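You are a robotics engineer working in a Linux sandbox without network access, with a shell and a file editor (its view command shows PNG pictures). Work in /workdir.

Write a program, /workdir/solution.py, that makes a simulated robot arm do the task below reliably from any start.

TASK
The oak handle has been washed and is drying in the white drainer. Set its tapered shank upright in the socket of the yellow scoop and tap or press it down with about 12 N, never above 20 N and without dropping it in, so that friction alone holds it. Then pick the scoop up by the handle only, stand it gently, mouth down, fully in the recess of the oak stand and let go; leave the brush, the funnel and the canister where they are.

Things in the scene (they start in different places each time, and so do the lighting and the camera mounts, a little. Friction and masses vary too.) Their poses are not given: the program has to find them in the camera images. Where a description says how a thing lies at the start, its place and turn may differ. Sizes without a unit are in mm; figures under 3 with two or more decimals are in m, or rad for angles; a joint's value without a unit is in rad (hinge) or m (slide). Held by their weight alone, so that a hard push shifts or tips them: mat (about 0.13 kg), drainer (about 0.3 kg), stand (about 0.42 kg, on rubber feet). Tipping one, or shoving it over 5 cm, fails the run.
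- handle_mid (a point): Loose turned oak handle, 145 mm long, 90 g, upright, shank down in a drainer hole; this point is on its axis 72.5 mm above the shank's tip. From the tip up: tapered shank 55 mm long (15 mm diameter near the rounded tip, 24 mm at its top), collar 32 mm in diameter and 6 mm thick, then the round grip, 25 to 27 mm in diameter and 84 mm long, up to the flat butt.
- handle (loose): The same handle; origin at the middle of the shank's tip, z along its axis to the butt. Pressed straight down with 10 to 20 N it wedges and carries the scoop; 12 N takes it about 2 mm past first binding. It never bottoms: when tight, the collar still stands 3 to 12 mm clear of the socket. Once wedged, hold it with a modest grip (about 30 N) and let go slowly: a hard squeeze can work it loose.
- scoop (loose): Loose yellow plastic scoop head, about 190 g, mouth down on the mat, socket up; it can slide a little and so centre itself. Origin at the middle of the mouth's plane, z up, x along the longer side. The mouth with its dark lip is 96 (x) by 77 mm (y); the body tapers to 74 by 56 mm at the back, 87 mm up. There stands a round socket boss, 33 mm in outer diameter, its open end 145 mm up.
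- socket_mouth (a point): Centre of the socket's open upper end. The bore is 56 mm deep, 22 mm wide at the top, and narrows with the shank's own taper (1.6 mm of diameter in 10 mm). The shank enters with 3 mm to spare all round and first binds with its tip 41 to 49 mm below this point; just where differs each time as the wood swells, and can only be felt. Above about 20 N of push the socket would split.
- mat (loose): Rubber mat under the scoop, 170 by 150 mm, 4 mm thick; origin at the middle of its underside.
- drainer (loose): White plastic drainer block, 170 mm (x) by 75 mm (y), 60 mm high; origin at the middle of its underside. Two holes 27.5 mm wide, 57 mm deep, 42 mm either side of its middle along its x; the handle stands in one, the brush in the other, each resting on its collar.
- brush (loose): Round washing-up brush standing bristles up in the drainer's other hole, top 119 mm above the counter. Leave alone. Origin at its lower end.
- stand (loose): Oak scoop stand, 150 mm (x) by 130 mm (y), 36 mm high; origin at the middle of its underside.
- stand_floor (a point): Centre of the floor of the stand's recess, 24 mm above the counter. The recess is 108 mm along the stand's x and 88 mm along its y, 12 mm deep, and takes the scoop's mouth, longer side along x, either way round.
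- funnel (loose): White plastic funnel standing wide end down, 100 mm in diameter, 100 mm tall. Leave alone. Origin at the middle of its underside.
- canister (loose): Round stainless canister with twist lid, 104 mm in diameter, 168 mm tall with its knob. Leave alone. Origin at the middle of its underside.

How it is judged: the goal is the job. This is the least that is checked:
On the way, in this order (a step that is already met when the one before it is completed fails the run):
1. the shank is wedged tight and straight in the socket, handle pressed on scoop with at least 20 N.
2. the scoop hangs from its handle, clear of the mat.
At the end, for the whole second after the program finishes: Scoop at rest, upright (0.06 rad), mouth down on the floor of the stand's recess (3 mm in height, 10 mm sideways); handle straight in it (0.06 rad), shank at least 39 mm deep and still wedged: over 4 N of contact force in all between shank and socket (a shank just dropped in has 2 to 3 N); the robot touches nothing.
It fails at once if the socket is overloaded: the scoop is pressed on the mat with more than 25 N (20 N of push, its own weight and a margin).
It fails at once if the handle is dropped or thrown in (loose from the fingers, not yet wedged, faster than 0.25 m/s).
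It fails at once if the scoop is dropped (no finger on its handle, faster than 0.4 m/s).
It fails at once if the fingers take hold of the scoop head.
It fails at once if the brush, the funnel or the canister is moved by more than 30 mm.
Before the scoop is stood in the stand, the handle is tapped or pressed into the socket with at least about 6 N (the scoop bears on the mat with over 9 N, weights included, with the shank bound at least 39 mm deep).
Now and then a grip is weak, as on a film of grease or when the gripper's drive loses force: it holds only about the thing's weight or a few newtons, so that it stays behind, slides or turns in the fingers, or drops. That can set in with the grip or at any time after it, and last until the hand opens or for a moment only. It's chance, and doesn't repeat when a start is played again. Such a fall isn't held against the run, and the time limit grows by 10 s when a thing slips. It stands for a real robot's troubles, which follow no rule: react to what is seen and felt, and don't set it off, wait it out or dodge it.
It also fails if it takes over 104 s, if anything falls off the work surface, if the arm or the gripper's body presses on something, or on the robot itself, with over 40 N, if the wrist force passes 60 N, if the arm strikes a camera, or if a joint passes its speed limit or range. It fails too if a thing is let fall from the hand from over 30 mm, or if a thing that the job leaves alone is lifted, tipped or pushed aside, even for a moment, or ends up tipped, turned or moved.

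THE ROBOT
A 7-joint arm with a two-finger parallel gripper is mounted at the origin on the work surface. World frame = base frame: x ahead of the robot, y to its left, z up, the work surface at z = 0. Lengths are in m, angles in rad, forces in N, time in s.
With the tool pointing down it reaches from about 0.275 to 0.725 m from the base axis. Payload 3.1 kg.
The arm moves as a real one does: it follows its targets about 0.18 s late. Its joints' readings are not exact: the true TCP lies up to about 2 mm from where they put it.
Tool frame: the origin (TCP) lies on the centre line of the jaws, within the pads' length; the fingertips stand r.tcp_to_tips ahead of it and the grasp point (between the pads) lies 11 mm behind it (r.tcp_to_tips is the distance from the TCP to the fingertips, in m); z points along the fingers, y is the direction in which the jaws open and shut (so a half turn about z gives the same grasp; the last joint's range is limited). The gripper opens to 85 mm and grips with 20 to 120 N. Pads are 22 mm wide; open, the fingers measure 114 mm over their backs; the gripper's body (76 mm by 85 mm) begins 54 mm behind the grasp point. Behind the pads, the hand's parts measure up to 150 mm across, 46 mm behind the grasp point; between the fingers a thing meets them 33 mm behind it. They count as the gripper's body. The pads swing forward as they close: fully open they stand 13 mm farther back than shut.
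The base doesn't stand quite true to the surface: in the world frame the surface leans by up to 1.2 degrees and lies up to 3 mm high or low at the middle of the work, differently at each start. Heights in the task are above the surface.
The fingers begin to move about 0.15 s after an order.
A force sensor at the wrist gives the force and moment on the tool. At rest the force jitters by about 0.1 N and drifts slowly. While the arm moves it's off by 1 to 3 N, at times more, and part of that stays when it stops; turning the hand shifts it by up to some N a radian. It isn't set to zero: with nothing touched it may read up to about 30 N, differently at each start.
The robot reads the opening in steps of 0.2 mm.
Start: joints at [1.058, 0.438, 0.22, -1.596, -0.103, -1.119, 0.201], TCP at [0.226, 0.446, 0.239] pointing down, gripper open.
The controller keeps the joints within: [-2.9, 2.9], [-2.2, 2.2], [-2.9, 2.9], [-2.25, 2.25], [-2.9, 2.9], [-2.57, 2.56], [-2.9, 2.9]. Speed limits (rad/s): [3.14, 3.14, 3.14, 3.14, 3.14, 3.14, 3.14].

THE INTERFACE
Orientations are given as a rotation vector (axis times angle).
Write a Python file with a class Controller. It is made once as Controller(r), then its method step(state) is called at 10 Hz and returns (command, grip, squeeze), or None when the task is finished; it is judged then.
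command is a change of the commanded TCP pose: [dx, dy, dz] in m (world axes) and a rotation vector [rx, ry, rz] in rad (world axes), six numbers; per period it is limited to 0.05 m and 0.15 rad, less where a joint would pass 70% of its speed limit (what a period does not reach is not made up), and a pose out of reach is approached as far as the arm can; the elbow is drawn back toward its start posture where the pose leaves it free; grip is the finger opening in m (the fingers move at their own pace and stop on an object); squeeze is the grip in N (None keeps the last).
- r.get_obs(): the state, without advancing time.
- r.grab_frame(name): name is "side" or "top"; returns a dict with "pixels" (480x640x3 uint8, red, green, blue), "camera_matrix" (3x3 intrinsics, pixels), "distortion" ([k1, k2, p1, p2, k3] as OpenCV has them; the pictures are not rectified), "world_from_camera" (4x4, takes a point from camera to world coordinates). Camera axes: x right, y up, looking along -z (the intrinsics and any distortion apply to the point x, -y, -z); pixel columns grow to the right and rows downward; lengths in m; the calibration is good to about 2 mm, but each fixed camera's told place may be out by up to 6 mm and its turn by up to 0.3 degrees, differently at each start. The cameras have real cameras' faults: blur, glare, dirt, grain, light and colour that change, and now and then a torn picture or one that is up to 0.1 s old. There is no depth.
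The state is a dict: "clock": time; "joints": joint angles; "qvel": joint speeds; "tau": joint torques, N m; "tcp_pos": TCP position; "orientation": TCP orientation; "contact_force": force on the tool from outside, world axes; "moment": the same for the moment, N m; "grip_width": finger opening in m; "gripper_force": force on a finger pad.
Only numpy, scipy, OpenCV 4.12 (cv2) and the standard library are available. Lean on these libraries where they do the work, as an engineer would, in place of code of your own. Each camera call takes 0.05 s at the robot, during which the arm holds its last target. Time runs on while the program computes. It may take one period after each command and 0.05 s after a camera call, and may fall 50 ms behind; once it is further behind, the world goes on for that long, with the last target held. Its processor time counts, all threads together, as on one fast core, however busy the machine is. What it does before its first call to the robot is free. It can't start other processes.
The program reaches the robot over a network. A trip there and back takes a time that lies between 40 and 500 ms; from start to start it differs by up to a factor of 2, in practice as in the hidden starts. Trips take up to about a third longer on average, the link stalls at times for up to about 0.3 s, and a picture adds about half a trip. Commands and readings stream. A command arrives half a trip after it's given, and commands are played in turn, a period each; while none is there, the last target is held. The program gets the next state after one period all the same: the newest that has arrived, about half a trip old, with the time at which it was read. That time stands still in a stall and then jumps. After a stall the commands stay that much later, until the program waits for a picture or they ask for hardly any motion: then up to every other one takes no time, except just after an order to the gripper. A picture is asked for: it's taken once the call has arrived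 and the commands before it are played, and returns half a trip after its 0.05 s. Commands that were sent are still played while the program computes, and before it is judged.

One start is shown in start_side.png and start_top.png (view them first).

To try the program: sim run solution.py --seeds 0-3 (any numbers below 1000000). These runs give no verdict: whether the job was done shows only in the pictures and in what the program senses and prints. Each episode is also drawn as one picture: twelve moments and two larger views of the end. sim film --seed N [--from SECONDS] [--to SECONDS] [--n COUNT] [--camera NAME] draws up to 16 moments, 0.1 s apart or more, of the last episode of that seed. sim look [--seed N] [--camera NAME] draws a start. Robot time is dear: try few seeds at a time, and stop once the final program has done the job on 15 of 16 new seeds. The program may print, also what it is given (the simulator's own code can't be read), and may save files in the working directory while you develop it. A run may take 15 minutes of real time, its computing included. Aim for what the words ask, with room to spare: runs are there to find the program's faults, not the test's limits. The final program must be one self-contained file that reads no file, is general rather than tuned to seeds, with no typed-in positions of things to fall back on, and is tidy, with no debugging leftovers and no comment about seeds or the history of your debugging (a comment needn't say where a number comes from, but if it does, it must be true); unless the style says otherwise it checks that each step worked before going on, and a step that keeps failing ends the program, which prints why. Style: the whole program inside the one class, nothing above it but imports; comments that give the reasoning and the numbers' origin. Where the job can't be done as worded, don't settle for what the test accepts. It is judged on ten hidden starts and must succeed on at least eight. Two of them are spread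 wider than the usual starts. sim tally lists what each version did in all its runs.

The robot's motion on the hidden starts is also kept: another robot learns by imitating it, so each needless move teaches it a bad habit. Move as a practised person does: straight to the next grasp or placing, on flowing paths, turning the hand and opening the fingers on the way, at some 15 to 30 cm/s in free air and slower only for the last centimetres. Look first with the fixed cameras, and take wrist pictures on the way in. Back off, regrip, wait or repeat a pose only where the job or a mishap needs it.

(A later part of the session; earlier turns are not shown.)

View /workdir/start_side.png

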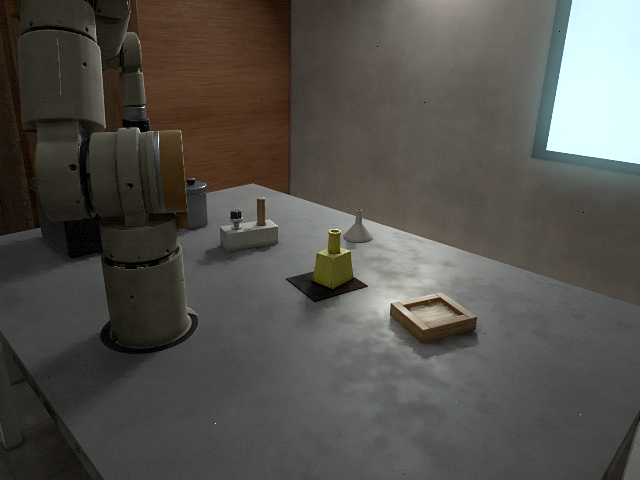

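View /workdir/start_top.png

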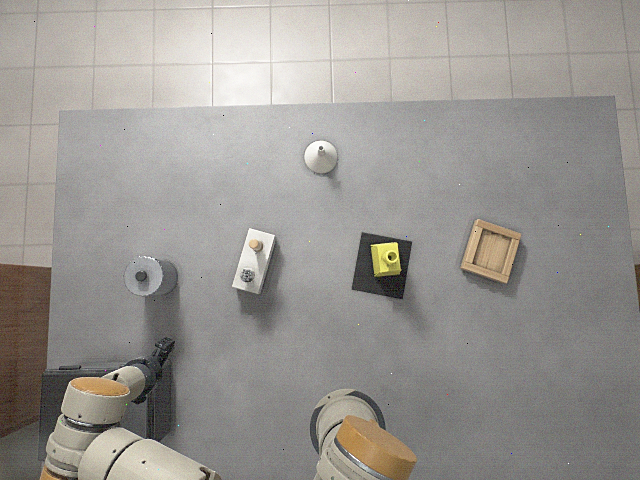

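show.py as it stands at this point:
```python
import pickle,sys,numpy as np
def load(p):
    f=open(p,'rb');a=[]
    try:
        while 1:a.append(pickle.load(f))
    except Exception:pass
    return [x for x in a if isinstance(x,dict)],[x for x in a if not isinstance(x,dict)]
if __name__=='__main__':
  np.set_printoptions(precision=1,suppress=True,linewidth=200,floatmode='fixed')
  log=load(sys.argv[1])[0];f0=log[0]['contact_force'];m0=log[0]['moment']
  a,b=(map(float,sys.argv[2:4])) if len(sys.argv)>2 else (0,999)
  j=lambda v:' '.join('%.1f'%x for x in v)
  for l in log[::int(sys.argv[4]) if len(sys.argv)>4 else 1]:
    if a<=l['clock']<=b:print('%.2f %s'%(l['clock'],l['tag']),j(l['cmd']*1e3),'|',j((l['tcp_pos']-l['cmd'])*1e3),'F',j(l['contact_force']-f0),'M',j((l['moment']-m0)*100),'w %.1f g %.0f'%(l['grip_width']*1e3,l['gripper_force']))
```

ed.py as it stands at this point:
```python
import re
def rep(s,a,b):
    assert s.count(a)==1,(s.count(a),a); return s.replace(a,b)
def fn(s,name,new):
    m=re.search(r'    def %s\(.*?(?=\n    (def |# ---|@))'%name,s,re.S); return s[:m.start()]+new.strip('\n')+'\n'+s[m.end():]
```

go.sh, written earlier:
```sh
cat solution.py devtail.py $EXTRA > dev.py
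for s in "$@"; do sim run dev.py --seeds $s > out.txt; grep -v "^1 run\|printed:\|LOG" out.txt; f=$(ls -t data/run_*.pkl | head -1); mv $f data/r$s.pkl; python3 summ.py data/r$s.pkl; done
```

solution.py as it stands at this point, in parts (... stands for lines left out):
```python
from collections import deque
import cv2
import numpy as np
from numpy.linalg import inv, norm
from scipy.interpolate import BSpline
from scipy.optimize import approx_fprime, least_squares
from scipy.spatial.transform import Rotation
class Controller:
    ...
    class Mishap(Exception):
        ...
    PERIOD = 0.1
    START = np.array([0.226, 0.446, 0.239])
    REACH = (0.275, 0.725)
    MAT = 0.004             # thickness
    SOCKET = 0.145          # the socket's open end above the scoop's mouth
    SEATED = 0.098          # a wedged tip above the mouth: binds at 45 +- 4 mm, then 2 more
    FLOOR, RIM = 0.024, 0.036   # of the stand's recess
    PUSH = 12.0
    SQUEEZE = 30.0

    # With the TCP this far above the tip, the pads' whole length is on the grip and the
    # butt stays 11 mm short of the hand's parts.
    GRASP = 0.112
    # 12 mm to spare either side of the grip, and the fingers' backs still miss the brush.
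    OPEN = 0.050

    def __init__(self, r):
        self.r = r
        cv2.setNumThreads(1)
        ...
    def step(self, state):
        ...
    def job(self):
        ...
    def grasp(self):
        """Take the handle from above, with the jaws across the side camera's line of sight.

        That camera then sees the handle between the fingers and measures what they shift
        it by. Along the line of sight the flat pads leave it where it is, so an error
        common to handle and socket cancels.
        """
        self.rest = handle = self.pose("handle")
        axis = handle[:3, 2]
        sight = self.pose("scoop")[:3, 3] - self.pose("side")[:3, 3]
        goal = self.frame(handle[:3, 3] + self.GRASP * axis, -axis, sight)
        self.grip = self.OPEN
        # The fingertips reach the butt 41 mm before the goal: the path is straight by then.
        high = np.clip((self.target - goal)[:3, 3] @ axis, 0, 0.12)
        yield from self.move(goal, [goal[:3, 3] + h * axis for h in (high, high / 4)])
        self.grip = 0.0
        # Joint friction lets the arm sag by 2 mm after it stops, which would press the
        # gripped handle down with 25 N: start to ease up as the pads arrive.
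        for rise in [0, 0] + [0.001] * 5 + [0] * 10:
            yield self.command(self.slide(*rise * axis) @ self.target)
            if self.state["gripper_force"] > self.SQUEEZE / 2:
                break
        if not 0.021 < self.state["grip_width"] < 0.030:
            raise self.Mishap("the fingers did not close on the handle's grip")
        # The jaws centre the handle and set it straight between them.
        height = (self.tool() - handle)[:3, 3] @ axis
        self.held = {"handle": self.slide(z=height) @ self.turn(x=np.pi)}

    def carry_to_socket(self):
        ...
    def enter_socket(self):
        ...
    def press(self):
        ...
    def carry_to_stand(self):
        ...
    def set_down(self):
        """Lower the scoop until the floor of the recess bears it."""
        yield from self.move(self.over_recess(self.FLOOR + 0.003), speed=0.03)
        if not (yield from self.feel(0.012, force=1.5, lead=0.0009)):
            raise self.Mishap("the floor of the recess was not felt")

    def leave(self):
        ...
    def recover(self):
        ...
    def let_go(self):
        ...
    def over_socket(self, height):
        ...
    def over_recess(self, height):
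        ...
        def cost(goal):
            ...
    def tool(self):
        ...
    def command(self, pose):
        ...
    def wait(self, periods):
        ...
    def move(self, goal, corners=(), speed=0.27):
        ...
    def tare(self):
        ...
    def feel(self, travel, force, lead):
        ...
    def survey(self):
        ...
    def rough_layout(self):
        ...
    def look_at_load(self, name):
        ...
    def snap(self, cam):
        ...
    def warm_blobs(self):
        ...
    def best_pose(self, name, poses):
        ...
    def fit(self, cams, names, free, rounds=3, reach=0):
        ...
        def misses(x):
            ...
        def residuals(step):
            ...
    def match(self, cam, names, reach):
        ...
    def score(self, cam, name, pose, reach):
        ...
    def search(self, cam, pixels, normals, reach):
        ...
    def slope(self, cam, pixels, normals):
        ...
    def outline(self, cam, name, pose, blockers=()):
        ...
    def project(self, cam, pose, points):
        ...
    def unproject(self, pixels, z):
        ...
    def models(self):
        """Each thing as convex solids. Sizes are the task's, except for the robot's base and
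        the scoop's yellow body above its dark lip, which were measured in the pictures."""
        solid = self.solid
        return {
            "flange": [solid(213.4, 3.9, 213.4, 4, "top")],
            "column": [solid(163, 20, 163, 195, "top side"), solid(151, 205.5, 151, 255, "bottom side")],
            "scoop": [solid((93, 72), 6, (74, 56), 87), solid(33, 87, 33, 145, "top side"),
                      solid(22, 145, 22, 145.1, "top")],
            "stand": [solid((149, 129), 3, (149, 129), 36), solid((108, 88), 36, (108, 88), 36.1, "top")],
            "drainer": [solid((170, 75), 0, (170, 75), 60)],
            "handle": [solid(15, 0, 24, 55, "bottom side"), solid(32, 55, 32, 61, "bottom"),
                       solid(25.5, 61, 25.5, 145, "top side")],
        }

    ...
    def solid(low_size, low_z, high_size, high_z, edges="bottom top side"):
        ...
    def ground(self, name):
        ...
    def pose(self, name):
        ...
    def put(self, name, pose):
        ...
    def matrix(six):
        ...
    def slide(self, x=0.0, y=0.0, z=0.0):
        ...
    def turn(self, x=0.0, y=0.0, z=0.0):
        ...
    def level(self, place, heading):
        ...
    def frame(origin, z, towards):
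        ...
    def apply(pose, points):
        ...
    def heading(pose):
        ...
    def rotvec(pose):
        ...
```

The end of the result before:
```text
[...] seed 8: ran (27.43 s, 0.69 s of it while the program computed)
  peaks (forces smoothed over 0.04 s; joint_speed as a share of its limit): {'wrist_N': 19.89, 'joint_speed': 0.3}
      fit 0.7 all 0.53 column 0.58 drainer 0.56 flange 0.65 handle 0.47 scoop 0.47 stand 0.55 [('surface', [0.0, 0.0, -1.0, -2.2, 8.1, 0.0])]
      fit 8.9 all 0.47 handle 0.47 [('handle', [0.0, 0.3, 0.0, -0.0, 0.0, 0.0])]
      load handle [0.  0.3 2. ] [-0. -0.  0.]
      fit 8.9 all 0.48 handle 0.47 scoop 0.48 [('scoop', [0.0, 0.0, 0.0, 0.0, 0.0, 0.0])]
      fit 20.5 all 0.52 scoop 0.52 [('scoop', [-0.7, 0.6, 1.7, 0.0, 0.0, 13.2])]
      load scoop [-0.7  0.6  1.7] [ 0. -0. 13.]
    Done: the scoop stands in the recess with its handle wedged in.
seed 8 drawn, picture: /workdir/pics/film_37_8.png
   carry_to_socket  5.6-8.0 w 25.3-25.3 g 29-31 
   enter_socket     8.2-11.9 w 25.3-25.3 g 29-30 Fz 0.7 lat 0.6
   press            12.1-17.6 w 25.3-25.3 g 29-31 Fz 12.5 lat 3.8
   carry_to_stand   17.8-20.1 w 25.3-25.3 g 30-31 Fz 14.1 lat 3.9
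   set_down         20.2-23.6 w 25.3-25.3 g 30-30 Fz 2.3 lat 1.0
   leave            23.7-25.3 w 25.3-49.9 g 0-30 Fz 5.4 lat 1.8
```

```bash
cd /workdir; cat > pk.py <<'E'
import sys,numpy as np
from show import load
from solution import Controller
c=Controller(None)
for s in sys.argv[1:]:
    L,P=load(f'data/r{s}.pkl');f0=L[0]['contact_force'];o={}
    for l in L:
        t=l['tag'].split('/')[0];o[t]=max(o.get(t,0),round(float(np.linalg.norm(l['contact_force']-f0)),1))
    print(s,o)
E
python3 pk.py 3 4 5 6 7 8; python3 show.py data/r7.pkl 3.2 4.6;  python3 show.py data/r7.pkl 13.6 16.6; python3 show.py data/r7.pkl 18 22.6 2
cat > snaps.py <<'E'
import sys,cv2,numpy as np
from show import load
def proj(f,p):
    T=f['world_from_camera'];q=(np.array(p)-T[:3,3])@T[:3,:3]*[1,-1,-1];u=f['camera_matrix']@q;return (u[:2]/u[2])
t=[]
for s in sys.argv[1:]:
  for tag,c,f,st,*_ in load(f'data/r{s}.pkl')[1][2:]:
    u,v=proj(f,st['tcp_pos']*[1,1,.5]);t.append(cv2.resize(cv2.getRectSubPix(f['pixels'],(80,150),(float(u),float(v)))[...,::-1],None,fx=3,fy=3,interpolation=cv2.INTER_CUBIC))
while len(t)%8:t.append(t[0]*0)
cv2.imwrite('pics/s.png',np.vstack([np.hstack(t[i:i+8]) for i in range(0,len(t),8)]))
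E
python3 snaps.py 3 4 5 6 7 8
```

View /workdir/pics/s.png

```text
3 {'grasp': 1.6, 'carry_to_socket': 19.6, 'enter_socket': 1.8, 'press': 12.3, 'carry_to_stand': 12.7, 'set_down': 3.1, 'leave': 2.1, '': 0.3}
4 {'grasp': 3.1, 'carry_to_socket': 10.8, 'enter_socket': 1.5, 'press': 11.7, 'carry_to_stand': 12.6, 'set_down': 3.1, 'leave': 5.8, '': 0.2}
5 {'grasp': 1.7, 'carry_to_socket': 17.3, 'enter_socket': 1.6, 'press': 12.6, 'carry_to_stand': 12.5, 'set_down': 2.7, 'leave': 3.1, '': 0.5}
6 {'grasp': 2.0, 'carry_to_socket': 18.1, 'enter_socket': 1.2, 'press': 12.3, 'carry_to_stand': 12.6, 'set_down': 2.8, 'leave': 4.7, '': 0.7}
7 {'grasp': 1.4, 'carry_to_socket': 20.0, 'enter_socket': 1.3, 'press': 12.0, 'carry_to_stand': 13.5, 'set_down': 3.1, 'leave': 2.4, '': 0.9}
8 {'grasp': 2.1, 'carry_to_socket': 19.1, 'enter_socket': 1.5, 'press': 12.1, 'carry_to_stand': 13.7, 'set_down': 3.1, 'leave': 3.6, '': 0.8}
3.27 grasp 424.8 219.4 119.4 | 0.6 0.1 31.2 F 0.5 -0.6 -0.1 M -2.2 -0.8 -6.4 w 49.9 g 0
3.38 grasp 424.8 219.4 119.4 | 0.8 -0.6 18.7 F -0.4 -0.3 0.3 M -1.5 -0.3 -6.5 w 49.9 g 0
3.48 grasp 424.8 219.4 120.4 | 0.7 -1.0 9.2 F 0.0 -0.3 -0.6 M -2.8 -0.0 -6.1 w 49.9 g 0
3.58 grasp 424.8 219.4 121.4 | 0.2 -0.3 2.6 F -0.1 0.4 -0.5 M 0.8 -0.2 -5.4 w 49.9 g 0
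3.67 grasp 424.8 219.4 122.4 | 0.1 -0.1 -0.6 F -0.1 -0.2 -0.5 M -2.2 0.2 -4.4 w 48.7 g 0
3.77 grasp 424.8 219.4 123.4 | 0.3 0.1 -2.5 F 0.1 -0.2 -0.3 M -1.3 0.8 -6.2 w 33.0 g 0
3.88 carry_to_socket/move 424.8 219.3 127.9 | 0.3 0.2 -7.1 F -0.9 -0.5 7.2 M 3.6 21.3 -5.1 w 25.3 g 29
3.97 carry_to_socket/move 424.7 219.1 138.1 | 0.5 0.4 -17.4 F -2.3 -0.5 12.3 M 7.7 58.4 -4.5 w 25.3 g 30
4.08 carry_to_socket/move 424.6 218.9 154.2 | 0.8 0.7 -33.6 F -4.3 -1.0 19.5 M 5.2 107.3 -2.7 w 25.3 g 31
4.17 carry_to_socket/move 424.4 218.5 176.3 | 1.2 1.2 -55.6 F -1.7 -1.2 9.1 M -12.3 45.7 -4.3 w 25.3 g 30
4.27 carry_to_socket/move 424.2 218.1 202.9 | 0.5 1.5 -81.5 F 0.3 -0.1 -2.0 M -1.3 -1.8 -4.0 w 25.3 g 29
4.38 carry_to_socket/move 424.0 217.6 229.8 | -1.5 0.3 -102.4 F 1.6 0.2 -1.7 M 4.9 -26.7 -5.6 w 25.3 g 29
4.48 carry_to_socket/move 423.8 217.2 256.6 | -2.3 -0.0 -116.4 F 0.1 -0.2 -2.3 M -2.8 -0.8 -5.2 w 25.3 g 30
4.58 carry_to_socket/move 430.1 207.4 280.0 | -7.7 10.1 -122.2 F 0.0 0.2 -1.8 M -0.7 -0.9 -6.9 w 25.3 g 29
13.71 press/feel 616.4 -61.9 212.3 | -0.1 -0.1 1.6 F -2.6 -0.5 5.8 M -0.0 80.4 -4.4 w 25.3 g 30
13.80 press/feel 616.4 -61.9 212.3 | -0.1 -0.1 1.5 F -3.2 -0.2 7.9 M 7.3 94.9 -4.8 w 25.3 g 30
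13.92 press/feel 616.4 -61.9 212.2 | -0.1 -0.1 1.4 F -2.9 -0.3 6.8 M 2.6 89.3 -4.2 w 25.3 g 30
14.02 press/feel 616.4 -61.9 212.1 | -0.1 -0.1 1.4 F -3.4 -0.4 8.5 M 5.9 98.3 -5.2 w 25.3 g 30
14.10 press/feel 616.4 -61.9 212.0 | -0.1 -0.1 1.4 F -3.5 -0.2 8.9 M 9.0 105.3 -3.6 w 25.3 g 30
14.22 press/feel 616.4 -61.9 212.0 | -0.1 -0.1 1.5 F -3.7 -0.1 9.9 M 10.9 107.4 -3.3 w 25.3 g 30
14.31 press/feel 616.4 -61.9 211.9 | -0.1 -0.1 1.6 F -3.9 -0.0 10.3 M 12.6 111.1 -3.0 w 25.3 g 30
14.41 press/feel 616.4 -61.9 211.8 | -0.1 -0.2 1.6 F -3.8 -0.1 10.5 M 13.9 113.4 -3.4 w 25.3 g 30
14.50 press/feel 616.4 -61.8 211.8 | -0.1 -0.2 1.7 F -4.1 -0.1 11.2 M 15.4 116.3 -3.1 w 25.3 g 30
14.62 press/feel 616.4 -61.8 211.7 | 0.0 -0.1 1.6 F -3.0 -0.2 7.0 M 3.4 93.8 -1.2 w 25.3 g 30
14.71 press/feel 616.4 -61.8 211.6 | -0.1 -0.1 1.5 F -3.3 -0.6 7.5 M 3.3 94.2 -2.6 w 25.3 g 30
14.81 press/feel 616.4 -61.8 211.6 | -0.2 -0.1 1.5 F -3.5 -0.3 8.8 M 3.2 95.5 -2.4 w 25.3 g 30
14.91 press/feel 616.4 -61.8 211.5 | -0.2 -0.1 1.6 F -3.2 -0.5 9.0 M 2.1 91.8 -2.5 w 25.3 g 30
15.02 press/feel 616.4 -61.8 211.4 | -0.1 -0.1 1.6 F -3.8 -0.3 9.7 M 6.7 109.2 -0.4 w 25.3 g 30
15.08 press/feel 616.4 -61.8 211.3 | -0.1 -0.1 1.7 F -3.8 -0.4 10.2 M 5.1 109.8 -2.4 w 25.3 g 30
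15.22 press/feel 616.4 -61.8 211.3 | -0.1 -0.2 1.8 F -3.9 -0.0 10.8 M 20.2 113.8 -1.9 w 25.3 g 30
15.31 press/feel 616.4 -61.8 211.2 | -0.1 -0.2 1.8 F -3.9 -0.0 11.0 M 14.6 111.9 -3.4 w 25.3 g 30
15.42 press/feel 616.4 -61.9 213.0 | -0.1 -0.1 -0.0 F -3.9 0.0 11.3 M 18.5 112.5 -3.2 w 25.3 g 30
15.48 carry_to_stand/move 616.4 -61.9 216.8 | 0.0 -0.1 -3.8 F -4.3 0.1 12.1 M 21.9 125.3 -0.5 w 25.3 g 30
15.57 carry_to_stand/move 616.3 -62.1 226.4 | 0.1 0.1 -13.4 F -4.7 -0.0 12.7 M 21.6 127.8 -2.3 w 25.3 g 30
15.71 carry_to_stand/move 616.2 -62.3 241.9 | 0.2 0.4 -29.3 F -2.9 -0.1 6.4 M 1.7 93.9 -5.3 w 25.3 g 30
15.80 carry_to_stand/move 615.8 -63.2 261.4 | 0.7 1.3 -48.8 F -3.2 -0.8 6.5 M -8.2 94.0 -4.4 w 25.3 g 30
15.92 carry_to_stand/move 605.8 -78.4 268.1 | 10.0 16.7 -55.5 F -0.5 -1.9 1.6 M -55.5 3.4 -6.0 w 25.3 g 30
16.01 carry_to_stand/move 595.1 -94.8 270.5 | 18.7 34.0 -55.4 F -1.3 0.2 -4.8 M -7.4 12.5 -4.4 w 25.3 g 30
16.11 carry_to_stand/move 584.3 -111.4 271.7 | 30.6 49.7 -42.4 F -0.2 0.1 -3.0 M -4.4 -2.1 -4.8 w 25.3 g 30
16.22 carry_to_stand/move 573.5 -127.9 272.4 | 42.6 64.6 -24.3 F 0.9 1.2 -2.6 M 16.3 -14.0 -5.4 w 25.3 g 30
16.28 carry_to_stand/move 562.7 -144.5 272.7 | 50.7 75.8 -16.0 F 0.5 0.9 -3.1 M 6.4 -7.8 -5.9 w 25.3 g 30
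16.42 carry_to_stand/move 551.8 -161.0 272.7 | 52.0 75.0 -4.1 F 1.0 0.3 -1.6 M 3.2 -9.4 -4.1 w 25.3 g 30
16.51 carry_to_stand/move 541.0 -177.6 272.6 | 50.7 76.2 -1.5 F -0.6 0.2 -1.9 M -3.6 16.0 -6.3 w 25.3 g 30
18.08 set_down/move 448.8 -318.3 247.3 | 1.1 1.6 5.8 F -0.0 -0.2 -3.1 M -3.4 3.6 -3.3 w 25.3 g 30
18.62 set_down/move 448.7 -318.1 241.3 | 0.3 -0.1 8.8 F 0.1 -0.2 -2.6 M -2.1 1.9 -2.6 w 25.3 g 30
18.81 set_down/move 448.5 -317.8 235.3 | 0.3 -0.5 12.7 F 0.3 -0.1 -2.3 M -1.5 0.9 -2.6 w 25.3 g 30
19.01 set_down/move 448.4 -317.6 230.7 | -0.3 -1.1 12.3 F 0.2 -0.2 -2.8 M -3.2 0.0 -3.9 w 25.3 g 30
19.22 set_down/feel 448.4 -317.6 230.5 | -1.3 -1.9 6.3 F 0.6 -0.4 -2.8 M -3.5 -0.7 -3.5 w 25.3 g 30
19.42 set_down/feel 448.4 -317.6 230.4 | -0.7 -0.4 1.6 F 0.0 -0.2 -3.0 M -0.5 0.3 -4.4 w 25.3 g 30
19.62 set_down/feel 448.4 -317.6 230.1 | 0.0 0.4 0.9 F 0.0 -0.1 -2.7 M -1.7 0.2 -3.4 w 25.3 g 30
19.82 set_down/feel 448.4 -317.6 229.9 | -0.1 0.1 0.9 F 0.1 -0.0 -2.6 M -2.8 1.9 -3.9 w 25.3 g 30
20.01 set_down/feel 448.4 -317.6 229.6 | -0.2 -0.0 0.9 F -0.0 -0.2 -2.7 M -3.5 1.7 -2.4 w 25.3 g 30
20.19 set_down/feel 448.4 -317.6 229.4 | -0.2 -0.1 0.9 F 0.1 0.1 -2.8 M -0.9 0.9 -2.5 w 25.3 g 30
20.42 set_down/feel 448.4 -317.6 229.1 | -0.3 -0.1 0.9 F 0.1 0.1 -2.7 M -1.7 -1.4 -3.0 w 25.3 g 30
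20.62 set_down/feel 448.4 -317.6 228.8 | -0.3 -0.1 0.9 F 0.1 -0.2 -2.7 M -2.0 0.6 -3.9 w 25.3 g 30
20.81 set_down/feel 448.4 -317.6 228.6 | -0.3 -0.1 0.9 F 0.1 -0.0 -2.7 M -1.9 0.3 -2.9 w 25.3 g 30
21.01 set_down/feel 448.4 -317.6 228.4 | -0.3 -0.1 0.9 F 0.2 0.1 -2.6 M -2.4 -1.4 -3.1 w 25.3 g 30
21.22 set_down/feel 448.4 -317.6 228.1 | -0.0 0.2 0.9 F 0.2 -0.0 -2.5 M 1.7 -2.1 -2.2 w 25.3 g 30
21.40 set_down/feel 448.4 -317.6 227.8 | 0.1 0.3 0.9 F 0.0 -0.1 -2.6 M -1.9 -0.5 -4.4 w 25.3 g 30
21.60 set_down/feel 448.4 -317.6 227.5 | 0.1 0.4 0.9 F 0.0 -0.2 -2.6 M -1.1 -0.4 -2.1 w 25.3 g 30
21.82 set_down/feel 448.4 -317.6 227.3 | 0.1 0.2 0.9 F 0.2 -0.2 -2.7 M -2.5 1.4 -2.1 w 25.3 g 30
21.99 set_down/feel 448.4 -317.6 227.0 | 0.1 0.3 0.9 F 0.1 -0.0 -2.6 M -1.7 0.8 -4.3 w 25.3 g 30
22.19 set_down/feel 448.4 -317.6 226.8 | 0.1 0.3 0.9 F 0.2 -0.0 -2.6 M -2.1 -0.5 -4.3 w 25.3 g 30
22.41 set_down/feel 448.4 -317.6 226.6 | 0.2 0.3 0.9 F 0.3 -0.1 -1.4 M 0.0 -0.4 -3.7 w 25.3 g 30
```

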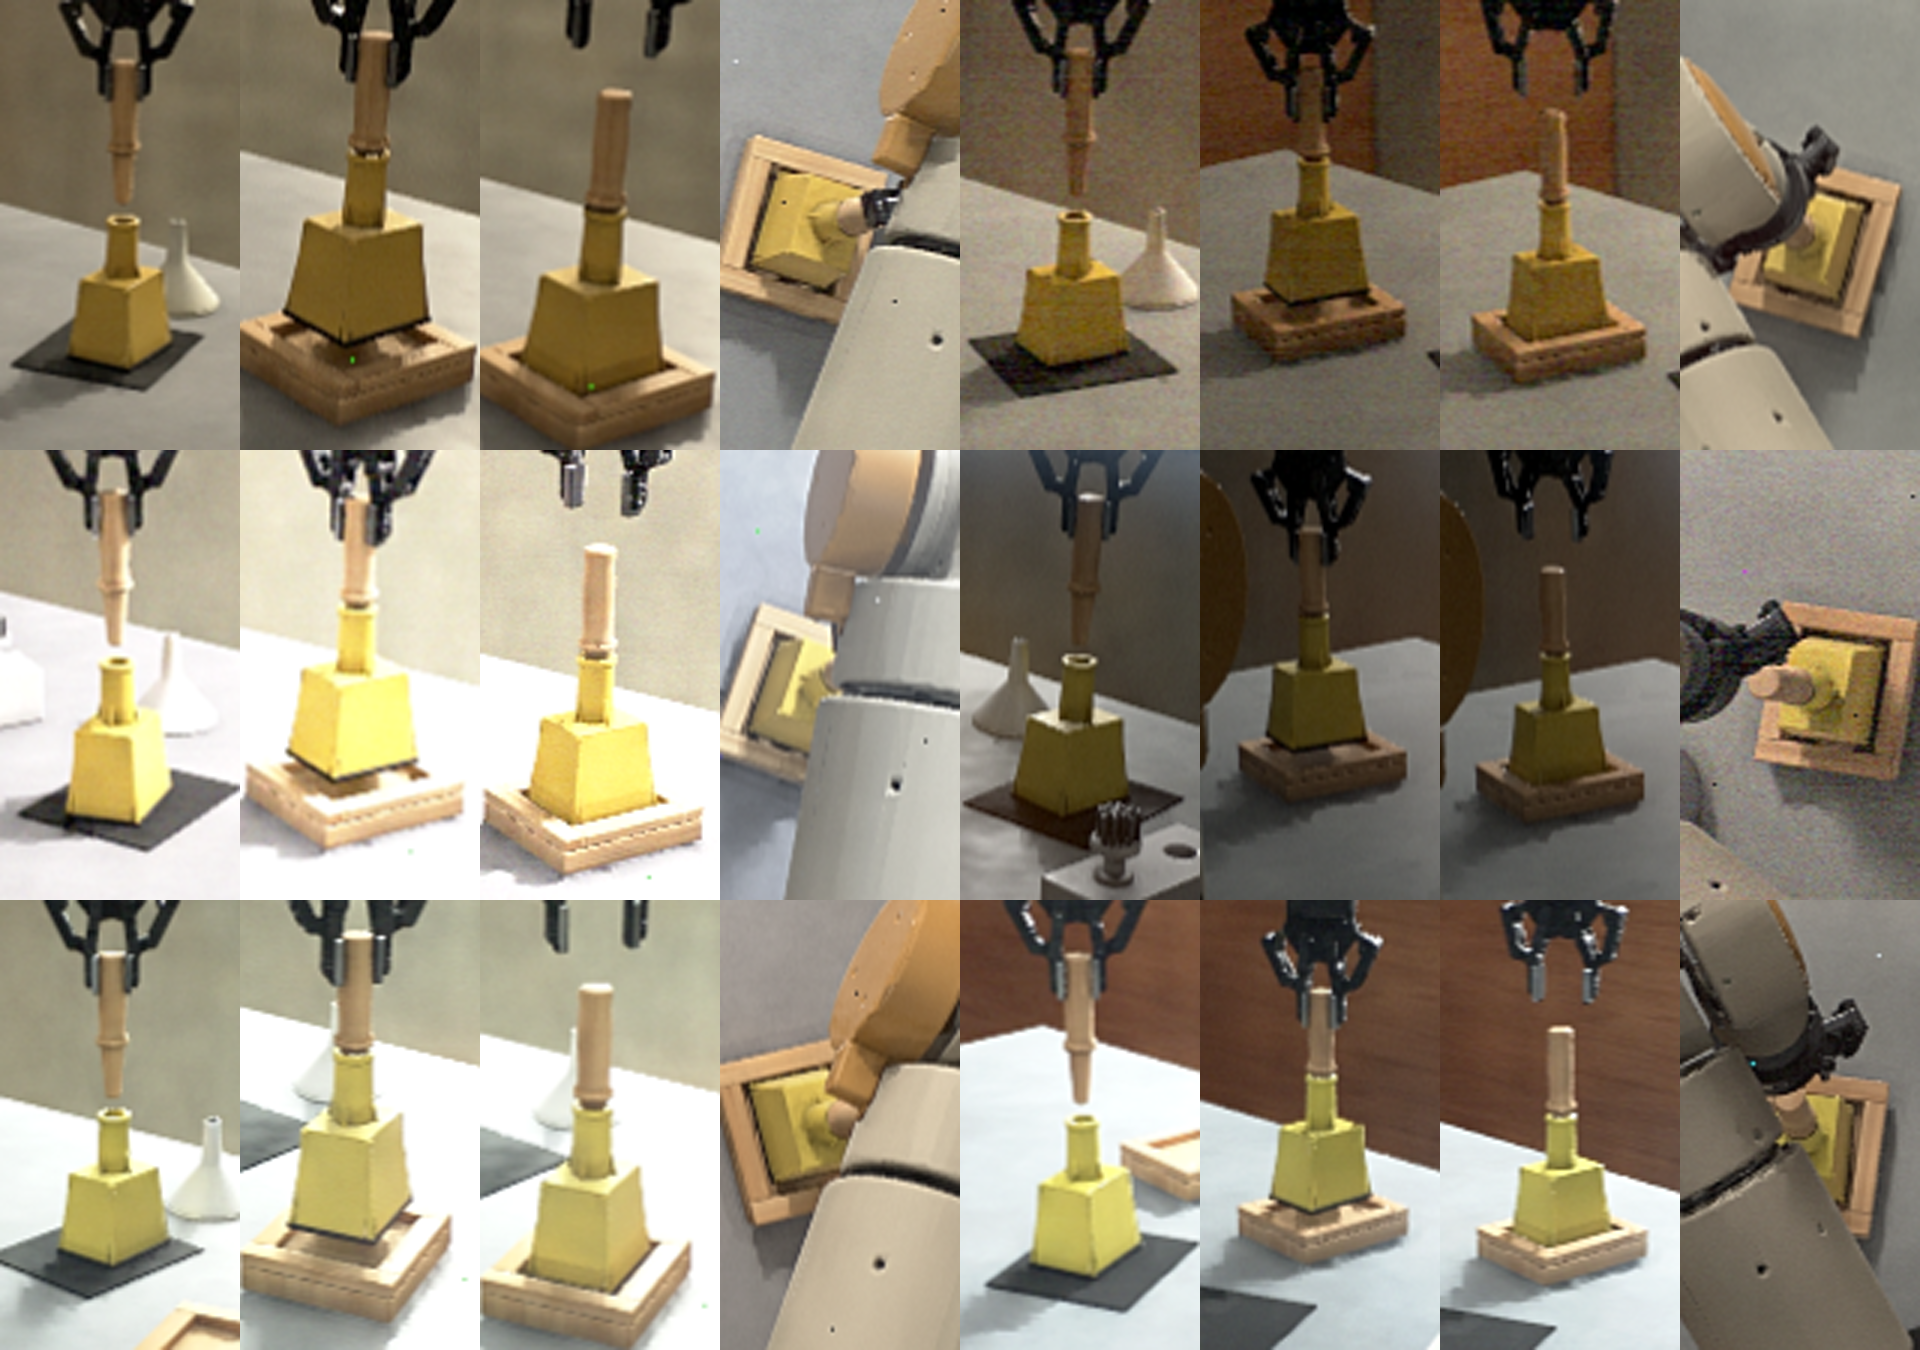

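```bash
cd /workdir; python3 - <<'E'
from ed import *
s=open('solution.py').read()
a=s.index("        self.grip = 0.0\n"); b=s.index("            if self.state[\"gripper_force\"]")
s=s[:a]+'''        # The shoulder sticks for half a second when it reverses, and meanwhile the hand sags:
        # with the handle gripped, that is a 20 N push. So ease upward while the fingers close.
        for period in range(25):
            self.grip = self.OPEN if period < 3 else 0.0
            yield self.command(self.slide(*0.0008 * (period < 8) * self.up) @ self.target)
'''+s[b:]
s=rep(s,"GRASP = 0.112","GRASP = 0.108")
s=rep(s,"self.FLOOR + 0.003","self.FLOOR + 0.0025");s=rep(s,"lead=0.0009","lead=0.0012")
s=rep(s,"solid(15, 0, 24, 55","solid(15, 2, 24, 55")
open('solution.py','w').write(s)
d=open('devtail.py').read()
d+='''    def press(s):
        yield from Base.press(s)
        print('  depth %.1f' % (145 - 1e3 * (inv(s.held['scoop']) @ s.held['handle'])[2, 3]))
    def set_down(s):
        yield from Base.set_down(s)
        print('  floor at %.1f' % (1e3 * (inv(s.pose('stand')) @ s.tool() @ s.held['scoop'])[2, 3] - 24))
'''
open('devtail.py','w').write(d)
E
cat > inj.sh <<'E'
# usage: inj.sh phase startstep nsteps width seed   (test harness: loosens the fingers to fake a slip)
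cat > inj.py <<F
Dev = Controller
class Controller(Dev):
    n = 0
    def step(s, st):
        out = Dev.step(s, st)
        if s.n or s.tagname().startswith('$1'): s.n += 1
        if out and $2 < s.n <= $2 + $3 and out[1] == 0: out = (out[0], $4, out[2])
        return out
F
EXTRA=inj.py bash go.sh $5
E
bash inj.sh carry_to_socket 11 4 0.03 9; bash inj.sh carry_to_stand 9 4 0.03 11
```

```text
seed 9: ran (13.02 s, 0.72 s of it while the program computed)
  peaks (forces smoothed over 0.04 s; joint_speed as a share of its limit): {'wrist_N': 2.39, 'joint_speed': 0.21}
      fit 0.7 all 0.55 column 0.61 drainer 0.51 flange 0.71 handle 0.49 scoop 0.54 stand 0.58 [('surface', [0.0, 0.0, 0.4, -1.5, 16.5, 0.0])]
    At 6.4 s the handle slipped out of the fingers; trying again.
      fit 8.1 all 0.39 drainer 0.33 handle 0.16 scoop 0.52 [('handle', [0.0, 0.1, 0.6, 0.0, 0.0, 0.0])]
    Giving up: lost.
seed 9 drawn, picture: /workdir/pics/film_38_9.png
   carry_to_socket  4.4-6.3 w 25.3-30.0 g 0-31 
   recover          6.4-10.8 w 0.0-49.9 g 0-0 
seed 11: ran (25.37 s, 0.67 s of it while the program computed)
  peaks (forces smoothed over 0.04 s; joint_speed as a share of its limit): {'wrist_N': 13.01, 'joint_speed': 0.23}
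      fit 0.7 all 0.53 column 0.56 drainer 0.47 flange 0.72 handle 0.61 scoop 0.47 stand 0.57 [('surface', [0.0, 0.0, -2.8, -7.2, -7.2, 0.0])]
      fit 9.1 all 0.56 handle 0.56 [('handle', [0.0, 1.2, -4.9, 0.0, 0.0, 0.0])]
      load handle [0.  1.2 1.1] [ 0. -0. -0.]
      fit 9.1 all 0.54 handle 0.57 scoop 0.52 [('scoop', [0.0, 0.0, 0.0, 0.0, 0.0, 0.0])]
      depth 50.2
    At 19.6 s the handle slipped out of the fingers; trying again.
      fit 21.2 all 0.13 drainer 0.23 handle 0.06 scoop 0.06 [('handle', [-0.1, 0.0, -0.9, 0.0, 0.0, 0.0])]
    Giving up: lost.
seed 11 drawn, picture: /workdir/pics/film_39_11.png
   carry_to_socket  5.9-8.3 w 25.3-25.3 g 30-31 
   enter_socket     8.4-11.6 w 25.3-25.3 g 31-31 Fz 0.3 lat 0.7
   press            11.7-17.7 w 25.3-25.3 g 31-32 Fz 12.5 lat 2.8
   carry_to_stand   17.8-19.5 w 25.3-30.0 g 0-32 Fz 13.6 lat 2.1
   recover          19.6-23.3 w 0.0-49.9 g 0-0 Fz 2.4 lat 1.8
```

View /workdir/pics/film_38_9.png

View /workdir/pics/film_39_11.png

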